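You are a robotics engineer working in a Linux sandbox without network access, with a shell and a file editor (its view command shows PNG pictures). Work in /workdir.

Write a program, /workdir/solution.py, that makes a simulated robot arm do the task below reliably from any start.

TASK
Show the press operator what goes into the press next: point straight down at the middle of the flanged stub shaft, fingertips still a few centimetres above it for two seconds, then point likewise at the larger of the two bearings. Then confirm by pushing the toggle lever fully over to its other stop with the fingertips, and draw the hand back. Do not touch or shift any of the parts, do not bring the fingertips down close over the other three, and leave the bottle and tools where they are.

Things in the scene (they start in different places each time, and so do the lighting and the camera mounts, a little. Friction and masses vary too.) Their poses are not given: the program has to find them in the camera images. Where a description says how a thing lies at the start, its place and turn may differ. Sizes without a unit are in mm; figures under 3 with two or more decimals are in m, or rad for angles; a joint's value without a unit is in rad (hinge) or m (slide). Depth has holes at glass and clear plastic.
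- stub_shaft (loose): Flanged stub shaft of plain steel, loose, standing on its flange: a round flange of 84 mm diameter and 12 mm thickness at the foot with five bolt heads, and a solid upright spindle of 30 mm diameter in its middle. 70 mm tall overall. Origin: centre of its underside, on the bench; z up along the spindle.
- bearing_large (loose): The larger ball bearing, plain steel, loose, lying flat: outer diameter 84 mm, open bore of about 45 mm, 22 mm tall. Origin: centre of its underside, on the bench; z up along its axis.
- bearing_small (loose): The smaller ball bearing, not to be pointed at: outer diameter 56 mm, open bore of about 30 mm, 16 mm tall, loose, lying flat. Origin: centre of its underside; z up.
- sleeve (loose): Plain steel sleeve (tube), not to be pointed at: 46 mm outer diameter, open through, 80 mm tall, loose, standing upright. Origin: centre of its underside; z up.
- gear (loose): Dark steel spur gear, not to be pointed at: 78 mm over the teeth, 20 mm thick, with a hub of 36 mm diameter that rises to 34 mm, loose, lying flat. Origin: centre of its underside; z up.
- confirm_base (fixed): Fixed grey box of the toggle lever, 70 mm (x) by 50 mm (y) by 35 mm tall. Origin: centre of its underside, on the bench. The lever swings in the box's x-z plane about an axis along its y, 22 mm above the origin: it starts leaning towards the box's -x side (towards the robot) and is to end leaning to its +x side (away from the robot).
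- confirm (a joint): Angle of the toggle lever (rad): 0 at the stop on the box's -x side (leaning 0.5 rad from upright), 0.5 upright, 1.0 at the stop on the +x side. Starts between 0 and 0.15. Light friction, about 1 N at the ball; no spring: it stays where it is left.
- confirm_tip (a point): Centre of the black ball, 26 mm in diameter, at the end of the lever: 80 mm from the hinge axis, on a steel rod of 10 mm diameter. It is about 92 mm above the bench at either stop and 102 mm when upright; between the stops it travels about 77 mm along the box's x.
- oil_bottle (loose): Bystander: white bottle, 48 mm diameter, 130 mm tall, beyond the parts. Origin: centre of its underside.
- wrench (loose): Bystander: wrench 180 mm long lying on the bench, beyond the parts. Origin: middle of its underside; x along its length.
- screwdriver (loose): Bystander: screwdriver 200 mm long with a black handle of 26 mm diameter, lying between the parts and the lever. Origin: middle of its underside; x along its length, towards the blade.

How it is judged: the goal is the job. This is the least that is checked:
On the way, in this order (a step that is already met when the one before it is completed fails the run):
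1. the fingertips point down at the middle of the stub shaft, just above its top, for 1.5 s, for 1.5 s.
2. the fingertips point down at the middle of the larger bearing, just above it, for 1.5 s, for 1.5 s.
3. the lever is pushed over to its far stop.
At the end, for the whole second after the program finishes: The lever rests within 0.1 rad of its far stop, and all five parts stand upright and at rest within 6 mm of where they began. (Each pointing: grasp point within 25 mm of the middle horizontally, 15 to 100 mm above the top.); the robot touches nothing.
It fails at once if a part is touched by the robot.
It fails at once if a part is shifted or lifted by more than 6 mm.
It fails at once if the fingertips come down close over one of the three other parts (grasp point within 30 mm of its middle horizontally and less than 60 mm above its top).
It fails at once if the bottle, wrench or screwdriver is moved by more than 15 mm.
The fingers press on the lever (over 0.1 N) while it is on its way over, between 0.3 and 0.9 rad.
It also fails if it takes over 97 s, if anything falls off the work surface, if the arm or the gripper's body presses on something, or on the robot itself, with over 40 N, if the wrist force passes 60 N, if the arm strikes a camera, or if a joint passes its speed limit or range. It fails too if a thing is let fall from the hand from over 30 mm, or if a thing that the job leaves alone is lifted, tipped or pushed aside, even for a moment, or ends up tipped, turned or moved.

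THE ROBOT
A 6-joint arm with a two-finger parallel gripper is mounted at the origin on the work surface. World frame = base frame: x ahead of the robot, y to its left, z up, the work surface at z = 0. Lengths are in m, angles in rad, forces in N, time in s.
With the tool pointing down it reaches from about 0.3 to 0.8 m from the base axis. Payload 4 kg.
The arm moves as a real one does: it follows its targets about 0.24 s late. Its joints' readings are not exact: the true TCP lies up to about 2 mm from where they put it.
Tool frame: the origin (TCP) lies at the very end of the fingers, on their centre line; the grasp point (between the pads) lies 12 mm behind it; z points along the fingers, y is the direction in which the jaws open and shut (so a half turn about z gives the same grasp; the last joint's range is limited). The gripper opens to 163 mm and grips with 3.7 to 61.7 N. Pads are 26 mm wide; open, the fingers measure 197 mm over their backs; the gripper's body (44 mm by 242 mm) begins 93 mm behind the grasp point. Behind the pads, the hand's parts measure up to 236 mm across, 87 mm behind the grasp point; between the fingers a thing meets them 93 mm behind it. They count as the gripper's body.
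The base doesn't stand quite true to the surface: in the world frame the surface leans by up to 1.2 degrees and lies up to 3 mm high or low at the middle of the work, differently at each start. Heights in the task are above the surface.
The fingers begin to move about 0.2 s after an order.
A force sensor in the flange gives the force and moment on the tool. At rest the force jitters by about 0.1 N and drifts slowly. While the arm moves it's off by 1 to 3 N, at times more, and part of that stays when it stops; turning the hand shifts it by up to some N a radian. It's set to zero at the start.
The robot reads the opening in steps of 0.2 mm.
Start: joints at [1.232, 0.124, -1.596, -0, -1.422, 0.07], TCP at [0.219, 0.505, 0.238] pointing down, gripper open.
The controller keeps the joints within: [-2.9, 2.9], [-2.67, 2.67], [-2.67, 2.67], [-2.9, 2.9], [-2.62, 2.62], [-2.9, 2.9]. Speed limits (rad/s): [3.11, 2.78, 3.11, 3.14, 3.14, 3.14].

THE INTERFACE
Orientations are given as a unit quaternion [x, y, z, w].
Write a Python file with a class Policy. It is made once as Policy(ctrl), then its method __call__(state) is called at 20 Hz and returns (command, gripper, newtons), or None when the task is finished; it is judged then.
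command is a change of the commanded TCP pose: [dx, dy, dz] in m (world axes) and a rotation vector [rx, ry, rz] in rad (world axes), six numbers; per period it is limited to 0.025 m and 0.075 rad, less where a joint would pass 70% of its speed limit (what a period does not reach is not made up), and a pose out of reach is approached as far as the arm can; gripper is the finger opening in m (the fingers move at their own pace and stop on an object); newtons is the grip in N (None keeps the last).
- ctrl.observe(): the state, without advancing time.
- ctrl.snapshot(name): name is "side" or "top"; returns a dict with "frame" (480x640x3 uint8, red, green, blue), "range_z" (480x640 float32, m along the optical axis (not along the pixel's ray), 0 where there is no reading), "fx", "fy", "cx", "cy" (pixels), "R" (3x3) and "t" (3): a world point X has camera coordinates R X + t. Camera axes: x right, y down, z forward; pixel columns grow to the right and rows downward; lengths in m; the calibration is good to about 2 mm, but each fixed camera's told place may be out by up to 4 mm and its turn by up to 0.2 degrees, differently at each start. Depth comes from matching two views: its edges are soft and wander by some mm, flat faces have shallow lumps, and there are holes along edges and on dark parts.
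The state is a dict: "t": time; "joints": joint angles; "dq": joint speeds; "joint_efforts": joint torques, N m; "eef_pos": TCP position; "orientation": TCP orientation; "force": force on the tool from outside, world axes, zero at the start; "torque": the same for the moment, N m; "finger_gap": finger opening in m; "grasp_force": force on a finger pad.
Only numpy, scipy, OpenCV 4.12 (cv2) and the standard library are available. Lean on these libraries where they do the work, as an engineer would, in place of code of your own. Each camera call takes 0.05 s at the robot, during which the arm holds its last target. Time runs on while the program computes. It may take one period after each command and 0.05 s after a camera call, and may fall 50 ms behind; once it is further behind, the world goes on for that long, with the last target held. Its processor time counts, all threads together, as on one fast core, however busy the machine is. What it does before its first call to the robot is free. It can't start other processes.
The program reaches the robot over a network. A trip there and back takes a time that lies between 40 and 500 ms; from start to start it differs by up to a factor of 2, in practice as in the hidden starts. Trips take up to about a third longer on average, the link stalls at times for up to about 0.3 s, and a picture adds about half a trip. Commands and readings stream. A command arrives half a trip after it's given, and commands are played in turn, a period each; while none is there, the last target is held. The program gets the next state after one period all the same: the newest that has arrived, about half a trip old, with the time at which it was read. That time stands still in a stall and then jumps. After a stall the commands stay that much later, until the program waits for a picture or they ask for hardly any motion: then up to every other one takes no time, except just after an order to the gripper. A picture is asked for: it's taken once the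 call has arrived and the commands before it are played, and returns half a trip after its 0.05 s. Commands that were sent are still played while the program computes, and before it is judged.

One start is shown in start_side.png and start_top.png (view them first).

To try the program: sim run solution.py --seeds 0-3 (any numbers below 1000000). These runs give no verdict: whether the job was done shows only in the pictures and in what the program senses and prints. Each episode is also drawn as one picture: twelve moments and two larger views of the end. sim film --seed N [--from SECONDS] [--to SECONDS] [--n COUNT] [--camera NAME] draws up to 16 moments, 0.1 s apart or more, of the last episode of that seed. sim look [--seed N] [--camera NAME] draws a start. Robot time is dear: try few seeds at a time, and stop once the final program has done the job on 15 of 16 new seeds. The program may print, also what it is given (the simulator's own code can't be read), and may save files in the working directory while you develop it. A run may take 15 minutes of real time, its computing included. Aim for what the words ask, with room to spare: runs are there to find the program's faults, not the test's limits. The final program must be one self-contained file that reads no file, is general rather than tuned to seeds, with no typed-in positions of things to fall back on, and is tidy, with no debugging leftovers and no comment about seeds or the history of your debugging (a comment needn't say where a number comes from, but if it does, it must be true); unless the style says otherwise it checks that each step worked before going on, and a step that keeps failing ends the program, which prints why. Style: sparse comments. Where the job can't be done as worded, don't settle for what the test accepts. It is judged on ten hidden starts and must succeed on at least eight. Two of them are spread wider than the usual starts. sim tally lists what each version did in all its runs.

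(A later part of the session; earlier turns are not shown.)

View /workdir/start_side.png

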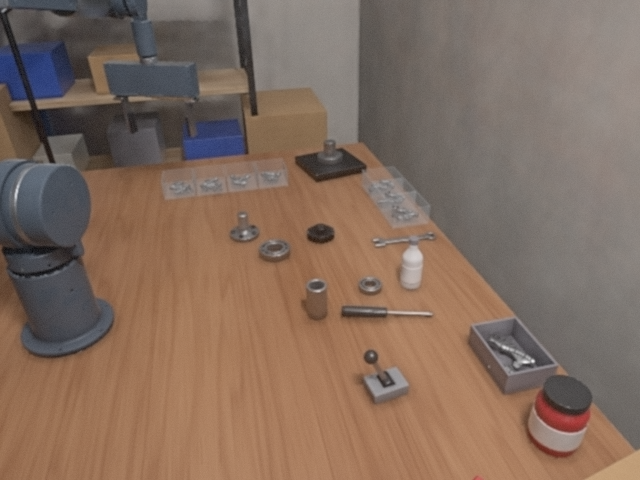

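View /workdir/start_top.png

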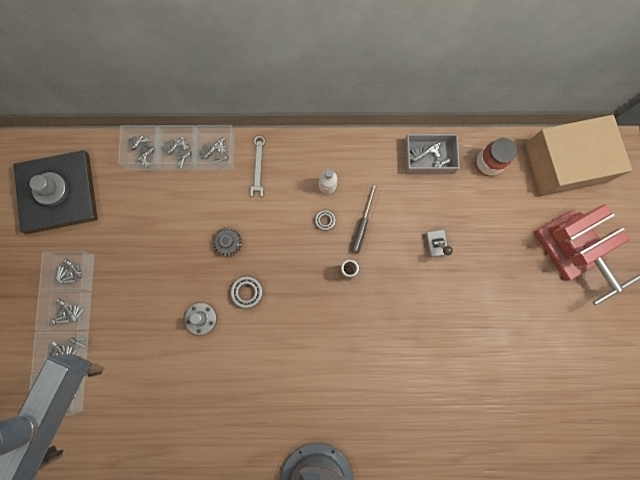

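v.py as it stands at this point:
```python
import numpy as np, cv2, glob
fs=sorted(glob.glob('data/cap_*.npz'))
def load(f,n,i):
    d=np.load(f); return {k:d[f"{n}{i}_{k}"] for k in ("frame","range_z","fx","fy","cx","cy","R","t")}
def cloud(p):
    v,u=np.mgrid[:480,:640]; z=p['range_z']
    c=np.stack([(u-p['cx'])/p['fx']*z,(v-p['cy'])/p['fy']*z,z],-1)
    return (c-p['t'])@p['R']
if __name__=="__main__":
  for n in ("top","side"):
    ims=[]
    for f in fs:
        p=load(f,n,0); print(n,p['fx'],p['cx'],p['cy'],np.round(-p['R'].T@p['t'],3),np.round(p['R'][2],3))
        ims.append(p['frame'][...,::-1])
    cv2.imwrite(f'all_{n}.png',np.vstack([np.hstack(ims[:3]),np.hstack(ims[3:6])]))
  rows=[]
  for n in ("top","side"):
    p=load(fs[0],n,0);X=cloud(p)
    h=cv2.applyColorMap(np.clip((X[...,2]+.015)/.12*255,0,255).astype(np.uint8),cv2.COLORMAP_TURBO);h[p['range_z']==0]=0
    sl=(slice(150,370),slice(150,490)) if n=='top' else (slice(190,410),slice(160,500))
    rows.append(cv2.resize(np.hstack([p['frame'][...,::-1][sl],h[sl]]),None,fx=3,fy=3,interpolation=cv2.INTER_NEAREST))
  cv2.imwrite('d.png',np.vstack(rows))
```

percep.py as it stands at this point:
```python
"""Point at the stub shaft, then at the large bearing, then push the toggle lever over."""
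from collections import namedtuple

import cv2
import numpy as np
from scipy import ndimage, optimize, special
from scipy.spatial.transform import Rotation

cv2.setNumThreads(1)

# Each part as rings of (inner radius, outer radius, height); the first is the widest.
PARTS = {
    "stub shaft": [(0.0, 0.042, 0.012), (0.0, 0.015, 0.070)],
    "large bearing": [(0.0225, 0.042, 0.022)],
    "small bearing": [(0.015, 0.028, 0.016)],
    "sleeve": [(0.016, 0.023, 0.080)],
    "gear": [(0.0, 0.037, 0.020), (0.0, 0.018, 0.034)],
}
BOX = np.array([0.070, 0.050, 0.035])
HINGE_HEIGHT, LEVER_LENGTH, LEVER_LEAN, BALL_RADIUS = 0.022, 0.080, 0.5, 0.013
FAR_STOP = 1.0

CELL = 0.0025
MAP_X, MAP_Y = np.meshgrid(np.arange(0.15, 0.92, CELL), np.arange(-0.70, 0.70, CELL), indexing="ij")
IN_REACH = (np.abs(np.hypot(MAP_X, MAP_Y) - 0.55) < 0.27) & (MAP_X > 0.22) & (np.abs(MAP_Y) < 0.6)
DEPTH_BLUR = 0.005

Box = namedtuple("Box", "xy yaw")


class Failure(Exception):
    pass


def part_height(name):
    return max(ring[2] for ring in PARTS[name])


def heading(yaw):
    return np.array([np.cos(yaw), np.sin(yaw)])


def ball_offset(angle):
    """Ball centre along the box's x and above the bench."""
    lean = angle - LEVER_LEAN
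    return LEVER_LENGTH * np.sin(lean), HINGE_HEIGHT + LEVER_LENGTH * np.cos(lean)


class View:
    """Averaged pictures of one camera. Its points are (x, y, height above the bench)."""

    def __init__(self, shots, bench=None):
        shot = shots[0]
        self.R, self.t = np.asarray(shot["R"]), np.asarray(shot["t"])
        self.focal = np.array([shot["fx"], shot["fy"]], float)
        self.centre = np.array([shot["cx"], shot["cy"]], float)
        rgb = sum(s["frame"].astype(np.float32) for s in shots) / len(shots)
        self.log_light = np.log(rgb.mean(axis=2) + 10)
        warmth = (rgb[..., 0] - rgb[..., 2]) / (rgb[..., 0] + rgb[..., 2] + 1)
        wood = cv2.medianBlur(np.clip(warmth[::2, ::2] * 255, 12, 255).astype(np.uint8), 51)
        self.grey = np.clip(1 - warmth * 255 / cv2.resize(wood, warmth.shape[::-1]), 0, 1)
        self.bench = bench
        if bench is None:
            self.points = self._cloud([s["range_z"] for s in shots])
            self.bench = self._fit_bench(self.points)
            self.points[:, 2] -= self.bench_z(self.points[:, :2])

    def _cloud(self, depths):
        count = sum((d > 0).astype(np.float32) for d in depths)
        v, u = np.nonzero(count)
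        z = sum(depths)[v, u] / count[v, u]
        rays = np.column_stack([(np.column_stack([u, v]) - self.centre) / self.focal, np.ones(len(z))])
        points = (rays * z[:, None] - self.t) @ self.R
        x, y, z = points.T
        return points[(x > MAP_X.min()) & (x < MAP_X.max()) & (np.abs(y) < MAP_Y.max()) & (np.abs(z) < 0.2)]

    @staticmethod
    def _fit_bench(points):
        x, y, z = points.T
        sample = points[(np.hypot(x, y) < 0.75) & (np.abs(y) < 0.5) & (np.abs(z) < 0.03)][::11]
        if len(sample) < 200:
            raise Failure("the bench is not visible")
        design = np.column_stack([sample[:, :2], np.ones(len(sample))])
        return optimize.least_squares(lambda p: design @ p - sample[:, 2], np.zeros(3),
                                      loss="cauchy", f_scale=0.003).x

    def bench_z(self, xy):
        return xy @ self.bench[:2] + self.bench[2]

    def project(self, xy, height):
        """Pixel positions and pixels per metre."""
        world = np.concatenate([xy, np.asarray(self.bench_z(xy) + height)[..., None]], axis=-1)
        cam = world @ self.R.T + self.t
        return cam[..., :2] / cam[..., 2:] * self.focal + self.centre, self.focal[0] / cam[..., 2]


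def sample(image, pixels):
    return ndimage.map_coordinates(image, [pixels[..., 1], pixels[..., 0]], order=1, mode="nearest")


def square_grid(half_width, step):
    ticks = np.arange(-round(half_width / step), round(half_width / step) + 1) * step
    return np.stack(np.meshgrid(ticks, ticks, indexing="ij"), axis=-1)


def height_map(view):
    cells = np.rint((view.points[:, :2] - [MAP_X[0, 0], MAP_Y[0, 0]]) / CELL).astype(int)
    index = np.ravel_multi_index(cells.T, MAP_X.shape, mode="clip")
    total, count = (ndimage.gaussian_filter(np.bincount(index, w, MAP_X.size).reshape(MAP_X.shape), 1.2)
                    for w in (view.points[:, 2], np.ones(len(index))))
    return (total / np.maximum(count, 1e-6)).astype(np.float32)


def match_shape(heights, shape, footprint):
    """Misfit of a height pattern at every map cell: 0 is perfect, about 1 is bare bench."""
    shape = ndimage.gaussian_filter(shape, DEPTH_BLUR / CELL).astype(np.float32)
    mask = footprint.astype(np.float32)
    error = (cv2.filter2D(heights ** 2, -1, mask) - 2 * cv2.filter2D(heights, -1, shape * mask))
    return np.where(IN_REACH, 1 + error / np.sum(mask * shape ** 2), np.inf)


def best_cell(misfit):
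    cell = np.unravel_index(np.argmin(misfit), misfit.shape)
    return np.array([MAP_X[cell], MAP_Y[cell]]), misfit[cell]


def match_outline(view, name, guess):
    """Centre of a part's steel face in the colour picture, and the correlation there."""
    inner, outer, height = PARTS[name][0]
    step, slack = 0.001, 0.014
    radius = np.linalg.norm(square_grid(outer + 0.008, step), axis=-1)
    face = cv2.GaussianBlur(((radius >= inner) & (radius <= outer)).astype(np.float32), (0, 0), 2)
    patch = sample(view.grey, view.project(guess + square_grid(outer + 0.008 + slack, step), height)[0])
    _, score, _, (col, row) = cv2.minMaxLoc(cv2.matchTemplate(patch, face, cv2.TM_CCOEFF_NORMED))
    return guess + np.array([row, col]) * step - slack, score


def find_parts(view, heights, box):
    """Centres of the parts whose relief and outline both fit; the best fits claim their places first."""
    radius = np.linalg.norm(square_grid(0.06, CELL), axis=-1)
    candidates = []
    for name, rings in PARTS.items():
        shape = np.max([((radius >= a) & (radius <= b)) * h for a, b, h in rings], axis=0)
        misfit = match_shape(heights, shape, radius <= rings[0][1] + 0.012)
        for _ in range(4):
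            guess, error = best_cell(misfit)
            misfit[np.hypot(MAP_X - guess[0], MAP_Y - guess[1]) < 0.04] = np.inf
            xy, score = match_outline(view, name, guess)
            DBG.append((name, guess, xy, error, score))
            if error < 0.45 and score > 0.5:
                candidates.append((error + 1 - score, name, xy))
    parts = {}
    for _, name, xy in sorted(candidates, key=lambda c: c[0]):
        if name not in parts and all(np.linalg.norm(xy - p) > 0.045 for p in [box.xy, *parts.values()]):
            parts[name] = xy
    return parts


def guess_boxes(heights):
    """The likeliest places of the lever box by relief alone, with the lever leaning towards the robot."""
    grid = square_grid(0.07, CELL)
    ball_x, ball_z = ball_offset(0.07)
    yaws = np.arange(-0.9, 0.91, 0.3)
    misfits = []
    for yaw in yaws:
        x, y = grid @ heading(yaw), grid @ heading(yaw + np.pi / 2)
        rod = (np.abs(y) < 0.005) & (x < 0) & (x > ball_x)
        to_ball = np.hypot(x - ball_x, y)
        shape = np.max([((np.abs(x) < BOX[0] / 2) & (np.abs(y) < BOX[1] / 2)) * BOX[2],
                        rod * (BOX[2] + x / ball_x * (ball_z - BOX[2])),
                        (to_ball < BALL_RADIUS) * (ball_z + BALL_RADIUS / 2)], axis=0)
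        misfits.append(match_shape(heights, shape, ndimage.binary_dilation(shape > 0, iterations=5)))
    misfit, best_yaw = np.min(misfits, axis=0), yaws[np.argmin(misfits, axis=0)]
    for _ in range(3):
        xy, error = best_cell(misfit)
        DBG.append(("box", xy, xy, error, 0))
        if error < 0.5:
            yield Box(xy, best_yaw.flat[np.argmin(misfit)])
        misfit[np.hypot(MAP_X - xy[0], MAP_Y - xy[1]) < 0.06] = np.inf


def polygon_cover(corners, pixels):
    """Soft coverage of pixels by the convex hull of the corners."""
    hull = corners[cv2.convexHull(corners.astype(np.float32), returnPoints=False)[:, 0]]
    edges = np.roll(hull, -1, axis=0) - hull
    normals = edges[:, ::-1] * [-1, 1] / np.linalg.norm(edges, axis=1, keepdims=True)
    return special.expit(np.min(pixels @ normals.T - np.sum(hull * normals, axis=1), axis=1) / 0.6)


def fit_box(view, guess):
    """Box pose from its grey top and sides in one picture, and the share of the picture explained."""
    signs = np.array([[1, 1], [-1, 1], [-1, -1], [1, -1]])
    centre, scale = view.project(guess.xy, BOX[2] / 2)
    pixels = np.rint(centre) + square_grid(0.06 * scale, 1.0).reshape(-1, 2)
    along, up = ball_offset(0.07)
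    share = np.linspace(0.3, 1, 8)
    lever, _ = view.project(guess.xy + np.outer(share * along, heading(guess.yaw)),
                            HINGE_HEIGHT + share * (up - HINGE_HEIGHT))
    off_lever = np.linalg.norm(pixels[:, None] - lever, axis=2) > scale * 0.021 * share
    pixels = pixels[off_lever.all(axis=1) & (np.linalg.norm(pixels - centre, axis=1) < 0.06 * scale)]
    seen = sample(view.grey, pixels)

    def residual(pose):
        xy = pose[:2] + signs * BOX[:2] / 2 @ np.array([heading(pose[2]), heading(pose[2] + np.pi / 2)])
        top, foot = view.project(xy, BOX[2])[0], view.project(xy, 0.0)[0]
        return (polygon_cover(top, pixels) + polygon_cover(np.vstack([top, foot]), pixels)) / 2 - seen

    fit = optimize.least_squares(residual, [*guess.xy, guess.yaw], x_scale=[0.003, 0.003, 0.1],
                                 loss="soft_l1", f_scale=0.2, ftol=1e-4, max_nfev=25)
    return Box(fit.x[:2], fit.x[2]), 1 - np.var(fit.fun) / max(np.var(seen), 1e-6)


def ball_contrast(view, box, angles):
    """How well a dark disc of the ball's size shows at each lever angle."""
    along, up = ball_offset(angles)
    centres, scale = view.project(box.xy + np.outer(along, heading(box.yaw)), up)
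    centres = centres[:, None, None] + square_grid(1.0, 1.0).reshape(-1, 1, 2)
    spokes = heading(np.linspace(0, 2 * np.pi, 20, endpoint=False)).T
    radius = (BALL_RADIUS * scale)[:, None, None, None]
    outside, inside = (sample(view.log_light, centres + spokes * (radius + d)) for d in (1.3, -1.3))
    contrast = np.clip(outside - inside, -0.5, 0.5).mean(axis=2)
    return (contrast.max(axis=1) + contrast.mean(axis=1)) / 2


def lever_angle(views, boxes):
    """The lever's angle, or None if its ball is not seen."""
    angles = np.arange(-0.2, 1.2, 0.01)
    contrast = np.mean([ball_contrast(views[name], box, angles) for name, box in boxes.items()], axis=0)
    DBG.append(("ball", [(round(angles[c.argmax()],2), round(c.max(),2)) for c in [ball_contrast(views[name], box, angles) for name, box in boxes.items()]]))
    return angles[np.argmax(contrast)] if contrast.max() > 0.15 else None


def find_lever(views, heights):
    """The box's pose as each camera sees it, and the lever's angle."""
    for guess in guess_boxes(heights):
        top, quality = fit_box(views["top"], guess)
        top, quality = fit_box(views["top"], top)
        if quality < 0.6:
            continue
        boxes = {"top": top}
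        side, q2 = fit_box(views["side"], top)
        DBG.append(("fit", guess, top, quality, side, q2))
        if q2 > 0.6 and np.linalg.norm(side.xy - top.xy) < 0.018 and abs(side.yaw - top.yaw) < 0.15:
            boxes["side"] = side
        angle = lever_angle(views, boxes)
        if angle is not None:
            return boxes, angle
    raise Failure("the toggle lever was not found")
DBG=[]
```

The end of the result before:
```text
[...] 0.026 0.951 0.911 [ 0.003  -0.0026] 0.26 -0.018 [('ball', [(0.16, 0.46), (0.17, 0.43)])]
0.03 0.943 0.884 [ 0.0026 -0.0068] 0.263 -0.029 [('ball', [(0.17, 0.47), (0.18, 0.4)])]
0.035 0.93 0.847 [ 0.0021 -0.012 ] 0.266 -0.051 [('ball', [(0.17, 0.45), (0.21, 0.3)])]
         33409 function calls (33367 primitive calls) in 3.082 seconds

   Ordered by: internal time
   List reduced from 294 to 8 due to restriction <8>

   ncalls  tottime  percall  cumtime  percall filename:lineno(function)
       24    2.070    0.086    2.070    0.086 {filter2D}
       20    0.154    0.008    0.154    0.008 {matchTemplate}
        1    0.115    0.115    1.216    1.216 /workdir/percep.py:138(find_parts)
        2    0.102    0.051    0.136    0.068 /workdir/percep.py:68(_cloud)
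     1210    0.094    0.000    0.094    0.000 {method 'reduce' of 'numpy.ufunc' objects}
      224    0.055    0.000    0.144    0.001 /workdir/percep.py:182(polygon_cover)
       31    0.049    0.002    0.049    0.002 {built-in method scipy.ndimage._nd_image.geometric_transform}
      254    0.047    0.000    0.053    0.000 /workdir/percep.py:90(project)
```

```bash
cd /workdir; python3 - <<'E'
s=open('percep.py').read()
s=s.replace("from scipy import ndimage, optimize, special","from scipy import ndimage, optimize, signal, special")
s=s.replace("BOX = np.array([0.070, 0.050, 0.035])","BOX = np.array([0.070, 0.050, 0.022])  # the grey body, without the dark hinge barrel on top")
s=s.replace('''    shape = ndimage.gaussian_filter(shape, DEPTH_BLUR / CELL).astype(np.float32)
    mask = footprint.astype(np.float32)
    error = (cv2.filter2D(heights ** 2, -1, mask) - 2 * cv2.filter2D(heights, -1, shape * mask))
    return np.where(IN_REACH, 1 + error / np.sum(mask * shape ** 2), np.inf)''','''    shape = ndimage.gaussian_filter(shape, DEPTH_BLUR / CELL) * footprint
    error = (signal.correlate(heights ** 2, footprint.astype(float), "same", "fft")
             - 2 * signal.correlate(heights, shape, "same", "fft"))
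    return np.where(IN_REACH, 1 + error / np.sum(shape ** 2), np.inf)''')
s=s.replace("return (total / np.maximum(count, 1e-6)).astype(np.float32)","return total / np.maximum(count, 1e-6)")
open('percep.py','w').write(s)
E
cat > t3.py <<'E'
from v import *
import percep as P
np.set_printoptions(precision=3,suppress=True,legacy='1.25')
D=[]
for f in fs:
    V={n:P.View([load(f,n,i) for i in range(3)]) for n in ('top','side')}
    D.append((V,P.height_map(V['top'])))
for blur,inner in ((.005,.016),(.007,.016),(.007,.014),(.009,.015)):
    P.DEPTH_BLUR=blur;P.PARTS['sleeve']=[(inner,.023,.08)]
    print(blur,inner)
    for V,h in D:
        P.DBG.clear();b,a=P.find_lever(V,h);parts=P.find_parts(V['top'],h,b['top'])
        print('  ',len(parts),[round(d[3],2) for d in P.DBG if d[0]=='box'],{n[:7]:[(round(d[3],2),round(d[4],2)) for d in P.DBG if d[0]==n][:2] for n in ('stub shaft','large bearing','sleeve')})
E
OMP_NUM_THREADS=1 python3 t3.py
```

```text
0.005 0.016
   5 [0.07] {'stub sh': [(0.05, 0.99), (0.17, 0.85)], 'large b': [(0.07, 0.98), (0.64, 0.29)], 'sleeve': [(0.19, 0.96), (0.35, 0.46)]}
   5 [0.15] {'stub sh': [(0.03, 0.99), (0.19, 0.86)], 'large b': [(0.06, 0.99), (0.6, 0.23)], 'sleeve': [(0.16, 0.94), (0.32, 0.43)]}
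   5 [0.12] {'stub sh': [(0.07, 0.99), (0.19, 0.85)], 'large b': [(0.05, 0.98), (0.65, 0.25)], 'sleeve': [(0.15, 0.97), (0.34, 0.49)]}
   4 [0.17] {'stub sh': [(0.04, 0.99), (0.18, 0.84)], 'large b': [(0.07, 0.98), (0.65, 0.24)], 'sleeve': [(0.33, 0.45), (0.42, 0.31)]}
   5 [0.17] {'stub sh': [(0.05, 0.99), (0.17, 0.83)], 'large b': [(0.07, 0.98), (0.66, 0.26)], 'sleeve': [(0.22, 0.96), (0.35, 0.31)]}
   5 [0.16, 0.19] {'stub sh': [(0.04, 0.99), (0.19, 0.82)], 'large b': [(0.07, 0.98), (0.61, 0.25)], 'sleeve': [(0.22, 0.96), (0.34, 0.43)]}
0.007 0.016
   5 [0.08] {'stub sh': [(0.06, 0.99), (0.12, 0.85)], 'large b': [(0.05, 0.98), (0.61, 0.29)], 'sleeve': [(0.22, 0.46), (0.28, 0.19)]}
   5 [0.16, 0.17] {'stub sh': [(0.03, 0.99), (0.14, 0.86)], 'large b': [(0.06, 0.99), (0.55, 0.23)], 'sleeve': [(0.18, 0.43), (0.28, 0.94)]}
   5 [0.1] {'stub sh': [(0.07, 0.99), (0.14, 0.85)], 'large b': [(0.03, 0.98), (0.63, 0.21)], 'sleeve': [(0.2, 0.49), (0.23, 0.97)]}
   4 [0.13, 0.14] {'stub sh': [(0.03, 0.99), (0.12, 0.84)], 'large b': [(0.05, 0.98), (0.6, 0.24)], 'sleeve': [(0.2, 0.45), (0.33, 0.31)]}
   4 [0.15] {'stub sh': [(0.05, 0.99), (0.12, 0.83)], 'large b': [(0.05, 0.98), (0.63, 0.22)], 'sleeve': [(0.21, 0.37), (0.29, 0.19)]}
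   5 [0.12, 0.2] {'stub sh': [(0.04, 0.99), (0.13, 0.82)], 'large b': [(0.05, 0.98), (0.6, 0.25)], 'sleeve': [(0.2, 0.43), (0.32, 0.96)]}
0.007 0.014
   5 [0.08] {'stub sh': [(0.06, 0.99), (0.12, 0.85)], 'large b': [(0.05, 0.98), (0.61, 0.29)], 'sleeve': [(0.1, 0.94), (0.14, 0.49)]}
   5 [0.16, 0.17] {'stub sh': [(0.03, 0.99), (0.14, 0.86)], 'large b': [(0.06, 0.99), (0.55, 0.23)], 'sleeve': [(0.09, 0.94), (0.14, 0.47)]}
   5 [0.1] {'stub sh': [(0.07, 0.99), (0.14, 0.85)], 'large b': [(0.03, 0.98), (0.63, 0.21)], 'sleeve': [(0.08, 0.93), (0.14, 0.53)]}
   5 [0.13, 0.14] {'stub sh': [(0.03, 0.99), (0.12, 0.84)], 'large b': [(0.05, 0.98), (0.6, 0.24)], 'sleeve': [(0.13, 0.48), (0.23, 0.38)]}
   4 [0.15] {'stub sh': [(0.05, 0.99), (0.12, 0.83)], 'large b': [(0.05, 0.98), (0.63, 0.22)], 'sleeve': [(0.12, 0.94), (0.15, 0.42)]}
   5 [0.12, 0.2] {'stub sh': [(0.04, 0.99), (0.13, 0.82)], 'large b': [(0.05, 0.98), (0.6, 0.25)], 'sleeve': [(0.12, 0.93), (0.14, 0.5)]}
0.009 0.015
   5 [0.12, 0.14] {'stub sh': [(0.08, 0.85), (0.1, 0.99)], 'large b': [(0.08, 0.98), (0.61, 0.28)], 'sleeve': [(0.08, 0.48), (0.22, 0.2)]}
   5 [0.14, 0.23] {'stub sh': [(0.05, 0.99), (0.09, 0.86)], 'large b': [(0.08, 0.99), (0.5, 0.23)], 'sleeve': [(0.06, 0.45), (0.28, 0.94)]}
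   4 [0.1] {'stub sh': [(0.1, 0.85), (0.1, 0.99)], 'large b': [(0.05, 0.98), (0.62, 0.21)], 'sleeve': [(0.07, 0.51), (0.23, 0.96)]}
   4 [0.1, 0.13] {'stub sh': [(0.04, 0.99), (0.08, 0.84)], 'large b': [(0.07, 0.98), (0.56, 0.24)], 'sleeve': [(0.06, 0.47), (0.22, 0.26)]}
   4 [0.13] {'stub sh': [(0.07, 0.99), (0.08, 0.83)], 'large b': [(0.06, 0.98), (0.59, 0.22)], 'sleeve': [(0.08, 0.43), (0.27, 0.2)]}
   4 [0.1, 0.23] {'stub sh': [(0.06, 0.99), (0.09, 0.82)], 'large b': [(0.06, 0.98), (0.59, 0.21)], 'sleeve': [(0.07, 0.48), (0.29, 0.21)]}
```

```bash
cd /workdir; python3 - <<'E'
import re
s=open('percep.py').read()
s=s.replace('"sleeve": [(0.016,','"sleeve": [(0.0145,')
s=s[:s.index("def find_lever")]
s="\n".join(l for l in s.split("\n") if "DBG" not in l)
s+='''def find_lever(views, heights):
    """The box's pose as each camera sees it, and the lever's angle."""
    fits = [fit_box(views["top"], fit_box(views["top"], guess)[0]) for guess in guess_boxes(heights)]
    for top, quality in sorted(fits, key=lambda fit: -fit[1]):
        if quality < 0.7 or abs(top.yaw) > 1.3:
            continue
        boxes = {"top": top}
        side, quality = fit_box(views["side"], top)
        if quality > 0.7 and np.linalg.norm(side.xy - top.xy) < 0.018 and abs(side.yaw - top.yaw) < 0.15:
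            boxes["side"] = side
        angle = lever_angle(views, boxes)
        if angle is not None and angle < 0.4:
            return boxes, angle
    raise Failure("the toggle lever was not found at its near stop")


def pointing_down(yaw):
    return Rotation.from_euler("xz", [np.pi, yaw])


class Policy:
    def __init__(self, ctrl):
        self.ctrl = ctrl
        self.state = ctrl.observe()
        self.position = np.array(self.state["eef_pos"], float)
        self.rotation = Rotation.from_quat(self.state["orientation"])
        self.steps = self.run()

    def __call__(self, state):
        self.state = state
        command = next(self.steps, None)
        return None if command is None else (command, 0.0, GRIP_FORCE)

    def run(self):
        try:
            self.survey()
            for name in TARGETS:
                yield from self.point_at(name)
            yield from self.confirm()
            print("Done: pointed at both parts and pushed the lever over.")
        except Failure as failure:
            print(f"Stopped: {failure}.")
            yield from self.glide([*self.position[:2], max(self.position[2], TRAVEL_HEIGHT)], SLOW)
            for _ in range(20):
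                yield self.step()

    def look(self, count, known=None):
        return {name: View([self.ctrl.snapshot(name) for _ in range(count)], known and known[name].bench)
                for name in ("top", "side")}

    def survey(self):
        for count in (3, 5, 7):
            try:
                self.views = self.look(count)
                heights = height_map(self.views["top"])
                self.boxes, self.angle = find_lever(self.views, heights)
                self.parts = find_parts(self.views["top"], heights, self.boxes["top"])
                for name in TARGETS:
                    if name not in self.parts:
                        raise Failure(f"the {name} was not found")
                return
            except Failure as failure:
                reason = failure
        raise reason

    def above(self, xy, height):
        return np.array([*xy, height + np.mean([view.bench_z(xy) for view in self.views.values()])])

    def step(self, position=None, rotation=None):
        """The command that takes the commanded pose to the given one."""
        position = self.position if position is None else position
        rotation = self.rotation if rotation is None else rotation
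        command = np.concatenate([position - self.position, (rotation * self.rotation.inv()).as_rotvec()])
        self.position, self.rotation = position, rotation
        return command

    def glide(self, goal, speed, yaw=None):
        start, start_rotation = self.position, self.rotation
        shift = np.asarray(goal) - start
        turn = np.zeros(3) if yaw is None else (pointing_down(yaw) * start_rotation.inv()).as_rotvec()
        duration = 0.3 + max(np.linalg.norm(shift) / speed, np.linalg.norm(turn) / TURN_RATE)
        for phase in np.linspace(0, np.pi, int(duration / PERIOD) + 1)[1:]:
            share = (1 - np.cos(phase)) / 2
            yield self.step(start + share * shift, Rotation.from_rotvec(share * turn) * start_rotation)

    def pose_error(self):
        turn = self.rotation * Rotation.from_quat(self.state["orientation"]).inv()
        return np.linalg.norm(self.position - self.state["eef_pos"]), turn.magnitude()

    def on_target(self):
        distance, angle = self.pose_error()
        return distance < 0.002 and angle < 0.02

    def settle(self):
        """Wait for the arm to rest at the commanded pose; False if it does not get there."""
        start = since = self.state["t"]
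        rest = self.state["eef_pos"]
        while self.state["t"] - start < 3.0:
            yield self.step()
            if not self.on_target() or np.linalg.norm(np.subtract(self.state["eef_pos"], rest)) > 0.0005:
                since, rest = self.state["t"], self.state["eef_pos"]
            elif self.state["t"] - since > 0.15:
                return True
        return False

    def move(self, goal, speed, yaw=None):
        for _ in range(3):
            for command in self.glide(goal, speed, yaw):
                yield command
                if np.linalg.norm(self.state["force"]) > COLLISION_FORCE:
                    raise Failure("the hand met something unexpected")
            if (yield from self.settle()):
                return
            yaw = self.rotation.as_euler("xyz")[2]
            self.position = np.array(self.state["eef_pos"], float)
            self.rotation = Rotation.from_quat(self.state["orientation"])
        raise Failure(f"the hand could not reach {np.round(goal, 3)}")

    def point_at(self, name):
        xy = self.parts[name]
        yield from self.move(self.above(xy, TRAVEL_HEIGHT), FAST, yaw=np.arctan2(xy[1], xy[0]))
        if self.state["finger_gap"] > 0.003:
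            raise Failure("the fingers did not close")
        yield from self.move(self.above(xy, part_height(name) + POINT_GAP), SLOW)
        start = since = self.state["t"]
        while self.state["t"] - since < POINT_TIME:
            yield self.step()
            if not self.on_target():
                since = self.state["t"]
            if since - start > 5.0:
                raise Failure(f"the hand would not keep still above the {name}")
        yield from self.move(self.above(xy, TRAVEL_HEIGHT), SLOW)

    def confirm(self):
        for _ in range(3):
            felt = yield from self.push_lever()
            self.angle = lever_angle(self.look(2, self.views), self.boxes)
            if self.angle is None:
                raise Failure("the lever could not be seen after the push")
            if self.angle > FAR_STOP - 0.08:
                return
        raise Failure(f"the lever stays at {self.angle:.2f} rad")

    def push_lever(self):
        centre = np.mean([box.xy for box in self.boxes.values()], axis=0)
        yaw = np.mean([box.yaw for box in self.boxes.values()])
        forward = heading(yaw)

        def behind_ball(angle, gap, height=PUSH_HEIGHT):
            return self.above(centre + forward * (ball_offset(angle)[0] - BALL_RADIUS - FINGER_HALF - gap), height)

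        yield from self.move(behind_ball(self.angle, 0.018, TRAVEL_HEIGHT), FAST, yaw=yaw)
        yield from self.move(behind_ball(self.angle, 0.018), SLOW)
        yield from self.move(behind_ball(FAR_STOP, 0.012), PUSH_SPEED)
        felt = yield from self.feel_stop(behind_ball(FAR_STOP, -0.012))
        yield from self.glide(behind_ball(FAR_STOP, 0.03), PUSH_SPEED)
        yield from self.move(behind_ball(FAR_STOP, 0.03, TRAVEL_HEIGHT), SLOW)
        yield from self.move(self.above(centre * PARK_RADIUS / np.linalg.norm(centre), TRAVEL_HEIGHT), FAST)
        return felt

    def feel_stop(self, limit):
        """Creep towards the limit until the force rises, never commanding far ahead of the last reading."""
        start, rest = self.position, np.array(self.state["eef_pos"])
        length = np.linalg.norm(limit - start)
        direction = (limit - start) / length
        bias = np.array(self.state["force"])
        deadline = self.state["t"] + 15.0
        commanded = reached = 0.0
        while reached < length - 0.001 and self.state["t"] < deadline:
            if (bias - self.state["force"]) @ direction > STOP_FORCE:
                return True
            reached = (self.state["eef_pos"] - rest) @ direction
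            commanded = max(commanded, min(commanded + CREEP_SPEED * PERIOD, reached + CREEP_LEAD, length))
            yield self.step(start + commanded * direction)
        return False
'''
s=s.replace('''Box = namedtuple''','''TARGETS = ("stub shaft", "large bearing")
PERIOD = 0.05
FAST, SLOW, PUSH_SPEED, CREEP_SPEED, TURN_RATE = 0.2, 0.1, 0.035, 0.004, 0.6
TRAVEL_HEIGHT, PUSH_HEIGHT, PARK_RADIUS = 0.20, 0.079, 0.34
POINT_GAP, POINT_TIME = 0.038, 2.2
FINGER_HALF, CREEP_LEAD = 0.013, 0.002
GRIP_FORCE, STOP_FORCE, COLLISION_FORCE = 20.0, 4.0, 25.0

Box = namedtuple''')
open('solution.py','w').write(s)
E
cat > mkdev.py <<'E'
s=open('solution.py').read()
s+='''

import time as _time, pickle as _pickle
_Base=Policy
class _Ctrl:
    def __init__(s,c): s.c=c; s.shots=[]
    def observe(s): return s.c.observe()
    def snapshot(s,n):
        p=s.c.snapshot(n); s.shots.append((n,p)); return p
class Policy(_Base):
    def __init__(self,ctrl):
        super().__init__(_Ctrl(ctrl)); self.log=[]; self.marks=[]; self.extra=[]
        np.set_printoptions(precision=4,suppress=True,legacy='1.25')
    def survey(self):
        super().survey()
        self.a0=self.angle
        print('t',self.ctrl.observe()['t'],'parts',len(self.parts),{n:self.parts[n] for n in TARGETS},'angle',round(self.angle,2),{n:(b.xy,round(b.yaw,3)) for n,b in self.boxes.items()})
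    def move(self,goal,speed,yaw=None):
        yield from super().move(goal,speed,yaw)
        self.marks.append((len(self.log),np.array(goal)))
        if SHOTS and goal[2]<0.15:
            self.extra.append((dict(self.state),self.ctrl.c.snapshot('side'),self.ctrl.c.snapshot('top')))
    def feel_stop(self,limit):
        i=len(self.log)
        r=yield from super().feel_stop(limit)
        self.creep=(i,len(self.log),limit)
        print('felt',r,'t',self.state['t'],'mm short of limit',round(1e3*np.linalg.norm(limit-self.state['eef_pos']),1))
        return r
    def __call__(self,state):
        r=super().__call__(state)
        self.log.append((dict(state),self.position.copy()))
        if r is None:
            print('end angle',getattr(self,'angle',None))
            _pickle.dump(dict(log=self.log,marks=self.marks,shots=self.ctrl.shots,extra=self.extra,creep=getattr(self,'creep',None),parts=getattr(self,'parts',None),boxes={n:tuple(b) for n,b in getattr(self,'boxes',{}).items()}),open(f'data/run_{_time.time_ns()}.pkl','wb'))
        return r
'''
import sys
s+=f"SHOTS={len(sys.argv)>1}\n"
open('dev.py','w').write(s)
E
python3 mkdev.py 1; sim run dev.py --seeds 0; ls pics
```

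```text
seed 0: ran (42.77 s, 0.33 s of it while the program computed)
  peaks (forces smoothed over 0.04 s; joint_speed as a share of its limit): {'wrist_N': 11.46, 'joint_speed': 0.24}
  printed:
    t 1.65 parts 5 {'stub shaft': array([0.5505, 0.0775]), 'large bearing': array([0.4365, 0.2575])} angle 0.15 {'top': (array([ 0.4772, -0.2033]), -0.335), 'side': (array([ 0.4732, -0.2049]), -0.363)}
    felt True t 34.8417 mm short of limit 11.2
    Done: pointed at both parts and pushed the lever over.
    end angle 1.0100000000000011
seed 0 drawn, picture: /workdir/pics/film_7_0.png
1 run
film_7_0.png
```

View /workdir/pics/film_7_0.png

```bash
cd /workdir; cat > a.py <<'E'
import pickle,glob,numpy as np,cv2,sys
np.set_printoptions(precision=2,suppress=True,linewidth=150)
d=pickle.load(open(sorted(glob.glob('data/run_*'))[int(sys.argv[1]) if len(sys.argv)>1 else -1],'rb'))
i,j,lim=d['creep'];L=d['log']
yaw=d['boxes']['top'][1];f=np.array([np.cos(yaw),np.sin(yaw),0]);l=np.array([-f[1],f[0],0])
for k in list(range(i-75,j-20,4))+list(range(j-20,j+25)):
    s,c=L[k];print(k-j,round(s['t'],2),'cmd %.1f act %.1f'%((c-lim)@f*1e3,(s['eef_pos']-lim)@f*1e3),np.array([s['force']@f,s['force']@l,s['force'][2]]),round(s['grasp_force'],1),round(s['finger_gap'],4))
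for k,g in d['marks']: print(round(L[k-1][0]['t'],1),g*1e3,(L[k-1][0]['eef_pos']-g)*1e3)
cols=[]
for s,p,q in d['extra']:
    c=p['R']@s['eef_pos']+p['t'];u=c[0]/c[2]*p['fx']+p['cx'];v=c[1]/c[2]*p['fy']+p['cy']
    M=np.array([[4,0,240-4*u],[0,4,400-4*v]])
    im=cv2.warpAffine(p['frame'][...,::-1].copy(),M,(480,700),flags=cv2.INTER_CUBIC);cv2.drawMarker(im,(240,400),(0,255,0),0,14)
    cols.append(im)
if cols: cv2.imwrite('d.png',np.hstack(cols))
E
python3 a.py
```

View /workdir/d.png

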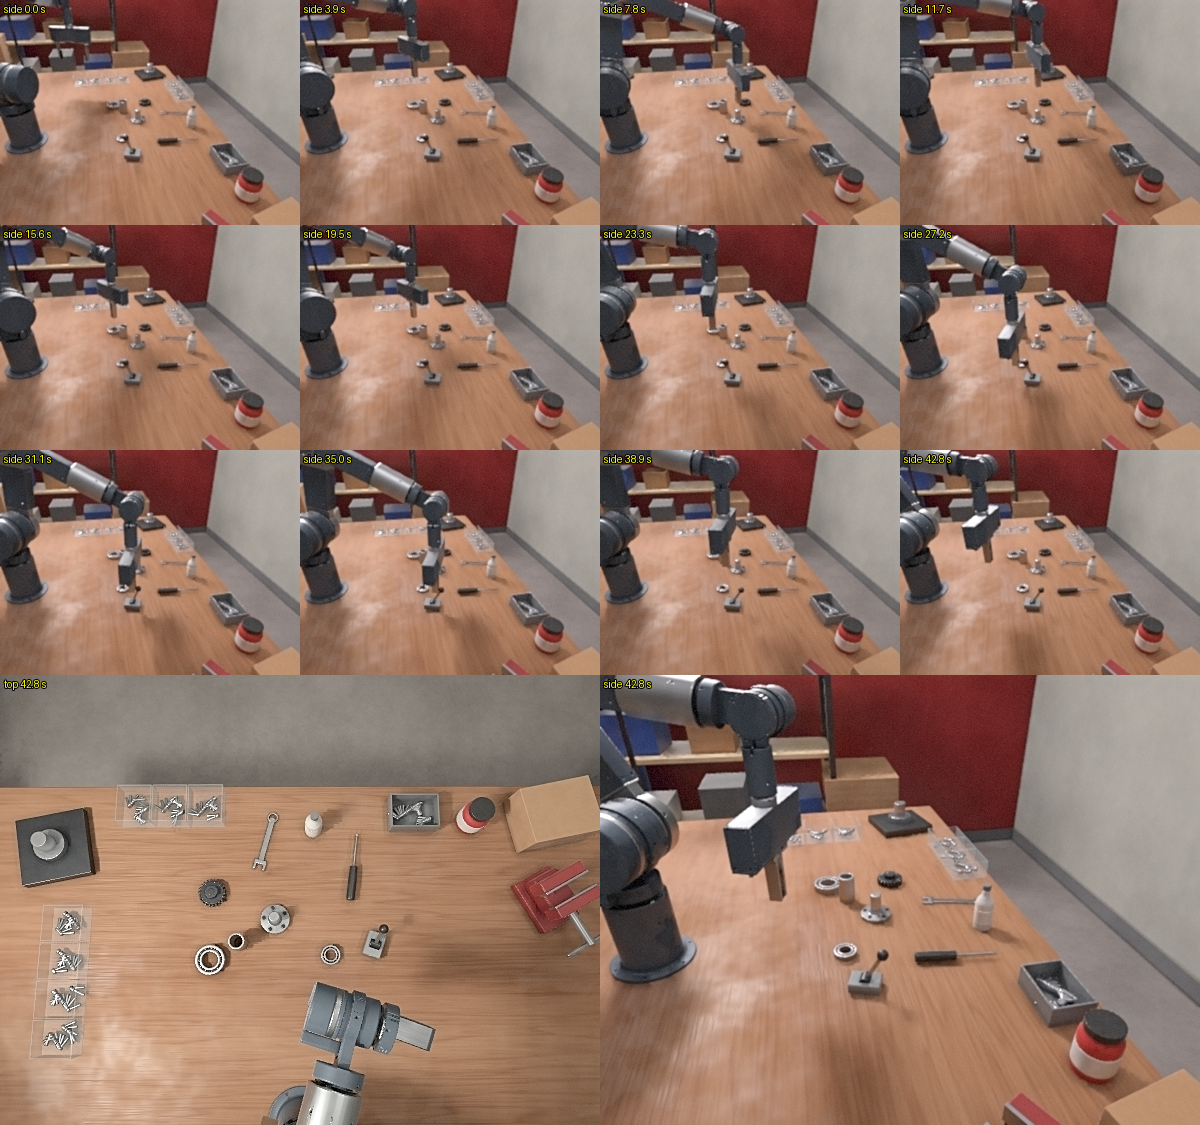

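```text
-153 26.16 cmd -95.8 act -96.1 [11.33 -8.01 -0.46] 0.0 0.0005
-149 26.32 cmd -95.8 act -95.5 [10.66 -7.8   0.11] 0.0 0.0005
-145 26.54 cmd -95.8 act -95.7 [10.81 -7.56  0.37] 0.0 0.0005
-141 26.75 cmd -95.8 act -95.6 [10.8  -7.87  0.26] 0.0 0.0005
-137 27.52 cmd -95.1 act -95.8 [10.87 -7.78  0.21] 0.0 0.0005
-133 27.73 cmd -91.9 act -95.8 [10.83 -7.76  0.28] 0.0 0.0005
-129 27.93 cmd -86.5 act -96.3 [10.82 -7.91  0.37] 0.0 0.0005
-125 28.12 cmd -79.2 act -93.3 [10.53 -7.06  0.15] 0.0 0.0005
-121 28.33 cmd -70.5 act -86.6 [10.5  -7.24  0.13] 0.0 0.0005
-117 28.42 cmd -61.1 act -83.9 [10.03 -7.55  0.41] 0.0 0.0005
-113 28.73 cmd -51.6 act -72.7 [ 9.03 -7.25  1.67] 0.8 0.0005
-109 28.91 cmd -42.6 act -70.2 [ 8.55 -7.51  1.56] 0.8 0.0005
-105 29.12 cmd -34.9 act -61.6 [ 9.66 -7.5   1.57] 0.6 0.0005
-101 29.33 cmd -29.0 act -52.6 [ 9.57 -7.49  1.46] 0.5 0.0005
-97 29.52 cmd -25.3 act -44.2 [ 9.1  -7.01  0.39] 0.4 0.0005
-93 29.73 cmd -24.0 act -36.5 [ 9.75 -7.05  0.47] 0.4 0.0005
-89 29.93 cmd -24.0 act -30.5 [ 9.75 -6.71 -0.86] 0.4 0.0005
-85 30.13 cmd -24.0 act -26.3 [ 9.55 -7.51 -0.58] 0.4 0.0005
-81 30.32 cmd -24.0 act -24.6 [ 9.75 -7.47 -0.65] 0.4 0.0005
-77 31.0 cmd -23.6 act -23.9 [ 9.92 -7.37 -0.23] 0.4 0.0005
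-73 31.2 cmd -22.8 act -23.9 [10.11 -7.13 -0.29] 0.4 0.0005
-69 31.38 cmd -22.0 act -23.7 [ 9.97 -7.31 -0.72] 0.4 0.0005
-65 31.6 cmd -21.2 act -22.9 [ 9.86 -7.58 -0.71] 0.4 0.0005
-61 31.79 cmd -20.4 act -22.1 [ 9.68 -7.44 -0.7 ] 0.4 0.0005
-57 31.82 cmd -19.8 act -22.0 [ 9.95 -7.41 -0.48] 0.4 0.0005
-53 32.19 cmd -19.0 act -20.7 [ 9.68 -7.51 -0.7 ] 0.5 0.0005
-49 32.4 cmd -18.2 act -20.1 [ 9.6  -7.21 -0.71] 0.4 0.0005
-45 32.59 cmd -17.4 act -19.3 [ 9.72 -7.44 -0.53] 0.4 0.0005
-41 32.8 cmd -16.6 act -18.6 [ 9.64 -7.57 -0.73] 0.5 0.0005
-37 33.0 cmd -15.8 act -17.7 [ 9.39 -7.75 -0.32] 0.5 0.0005
-33 33.18 cmd -15.0 act -17.0 [ 9.51 -7.36 -0.36] 0.5 0.0005
-29 33.39 cmd -14.2 act -16.2 [ 9.36 -7.24 -0.48] 0.5 0.0005
-25 33.6 cmd -13.4 act -15.3 [ 9.81 -7.58 -0.91] 0.5 0.0005
-21 33.79 cmd -12.6 act -14.6 [ 9.53 -7.56 -0.66] 0.5 0.0005
-20 33.85 cmd -12.4 act -14.3 [ 9.56 -7.67 -0.78] 0.5 0.0005
-19 33.89 cmd -12.2 act -14.2 [ 9.57 -7.66 -0.57] 0.5 0.0005
-18 33.95 cmd -12.0 act -13.9 [ 9.43 -7.66 -0.6 ] 0.5 0.0005
-17 33.99 cmd -11.8 act -13.8 [ 9.66 -7.76 -0.9 ] 0.5 0.0005
-16 34.02 cmd -11.6 act -13.7 [ 9.21 -7.62 -0.68] 0.5 0.0005
-15 34.08 cmd -11.4 act -13.4 [ 9.39 -7.52 -0.84] 0.5 0.0005
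-14 34.13 cmd -11.2 act -13.2 [ 9.4  -7.74 -0.87] 0.5 0.0005
-13 34.19 cmd -11.0 act -13.0 [ 9.46 -7.63 -0.82] 0.5 0.0005
-12 34.24 cmd -10.8 act -12.8 [ 9.55 -7.58 -0.78] 0.5 0.0005
-11 34.3 cmd -10.6 act -12.5 [ 9.49 -7.65 -0.96] 0.5 0.0005
-10 34.33 cmd -10.4 act -12.4 [ 9.53 -7.47 -1.09] 0.5 0.0005
-9 34.39 cmd -10.2 act -12.2 [ 9.48 -7.7  -0.9 ] 0.5 0.0005
-8 34.39 cmd -10.0 act -12.2 [ 9.48 -7.7  -0.9 ] 0.5 0.0005
-7 34.39 cmd -10.0 act -12.2 [ 9.48 -7.7  -0.9 ] 0.5 0.0005
-6 34.39 cmd -10.0 act -12.2 [ 9.48 -7.7  -0.9 ] 0.5 0.0005
-5 34.6 cmd -9.8 act -11.3 [ 9.49 -7.67 -0.74] 0.6 0.0005
-4 34.64 cmd -9.6 act -11.3 [ 8.71 -7.67 -0.53] 1.0 0.0005
-3 34.69 cmd -9.4 act -11.3 [ 7.91 -7.6   0.33] 1.3 0.0005
-2 34.75 cmd -9.2 act -11.2 [ 7.18 -7.43  0.89] 1.8 0.0005
-1 34.79 cmd -9.0 act -11.2 [ 6.31 -7.29  1.19] 2.1 0.0005
0 34.84 cmd -9.1 act -11.2 [ 5.41 -7.07  1.58] 2.5 0.0005
1 34.89 cmd -9.6 act -11.1 [ 4.52 -5.93  2.25] 3.0 0.0005
2 34.94 cmd -10.3 act -11.1 [ 4.15 -5.81  2.55] 3.2 0.0005
3 34.99 cmd -11.2 act -11.1 [ 3.55 -5.65  3.02] 3.5 0.0005
4 35.04 cmd -12.4 act -11.1 [ 2.78 -5.5   3.73] 3.9 0.0005
5 35.1 cmd -13.8 act -11.1 [ 2.14 -5.57  4.42] 4.3 0.0005
6 35.12 cmd -15.5 act -11.0 [ 1.76 -5.7   4.36] 4.4 0.0005
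7 35.2 cmd -17.2 act -11.0 [ 0.66 -5.52  5.37] 4.9 0.0005
8 35.25 cmd -19.2 act -11.0 [ 0.62 -5.62  5.96] 4.9 0.0005
9 35.29 cmd -21.2 act -11.0 [ 0.65 -5.53  5.63] 4.9 0.0005
10 35.35 cmd -23.3 act -11.0 [ 0.74 -5.58  5.87] 4.9 0.0005
11 35.4 cmd -25.5 act -11.0 [ 0.78 -5.67  5.2 ] 4.9 0.0005
12 35.45 cmd -27.7 act -11.1 [ 3.44 -5.8   1.39] 3.5 0.0005
13 35.48 cmd -29.8 act -11.3 [ 7.31 -6.22 -0.28] 1.5 0.0005
14 35.52 cmd -31.8 act -11.4 [10.76 -7.69  0.07] 0.1 0.0005
15 35.59 cmd -33.7 act -12.5 [11.38 -7.93  0.17] 0.0 0.0005
16 35.63 cmd -35.5 act -14.1 [11.38 -7.41 -0.12] 0.0 0.0005
17 35.69 cmd -37.2 act -16.6 [11.5  -7.31  0.04] 0.0 0.0005
18 35.72 cmd -38.6 act -17.7 [10.91 -7.36  0.08] 0.0 0.0005
19 35.8 cmd -39.8 act -21.4 [11.21 -7.59 -0.09] 0.0 0.0005
20 35.83 cmd -40.7 act -22.8 [10.81 -7.27  0.08] 0.0 0.0005
21 35.89 cmd -41.4 act -25.3 [11.21 -7.63  0.37] 0.0 0.0005
22 35.95 cmd -41.9 act -27.7 [11.26 -7.12  0.44] 0.0 0.0005
23 36.0 cmd -42.0 act -29.7 [11.39 -7.52  0.74] 0.0 0.0005
24 36.04 cmd -42.0 act -31.3 [11.4  -7.33  0.6 ] 0.0 0.0005
5.5 [550.5   77.5  207.14] [0.11 0.71 0.9 ]
7.5 [550.5   77.5  115.14] [0.26 0.51 1.  ]
11.7 [550.5   77.5  207.14] [0.03 0.47 0.35]
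14.0 [436.5  257.5  209.61] [0.39 0.15 0.89]
16.3 [436.5  257.5   69.61] [0.42 0.65 1.65]
21.0 [436.5  257.5  209.61] [0.07 0.41 0.44]
24.4 [ 408.07 -179.72  204.08] [0.16 0.85 0.89]
26.8 [ 408.07 -179.72   83.08] [0.36 0.51 1.12]
30.4 [ 475.53 -204.26   82.66] [-0.15  0.64  0.82]
38.4 [ 458.62 -198.1   203.77] [0.09 0.5  0.56]
40.4 [ 312.4 -134.2  204.8] [0.34 0.41 0.8 ]
```

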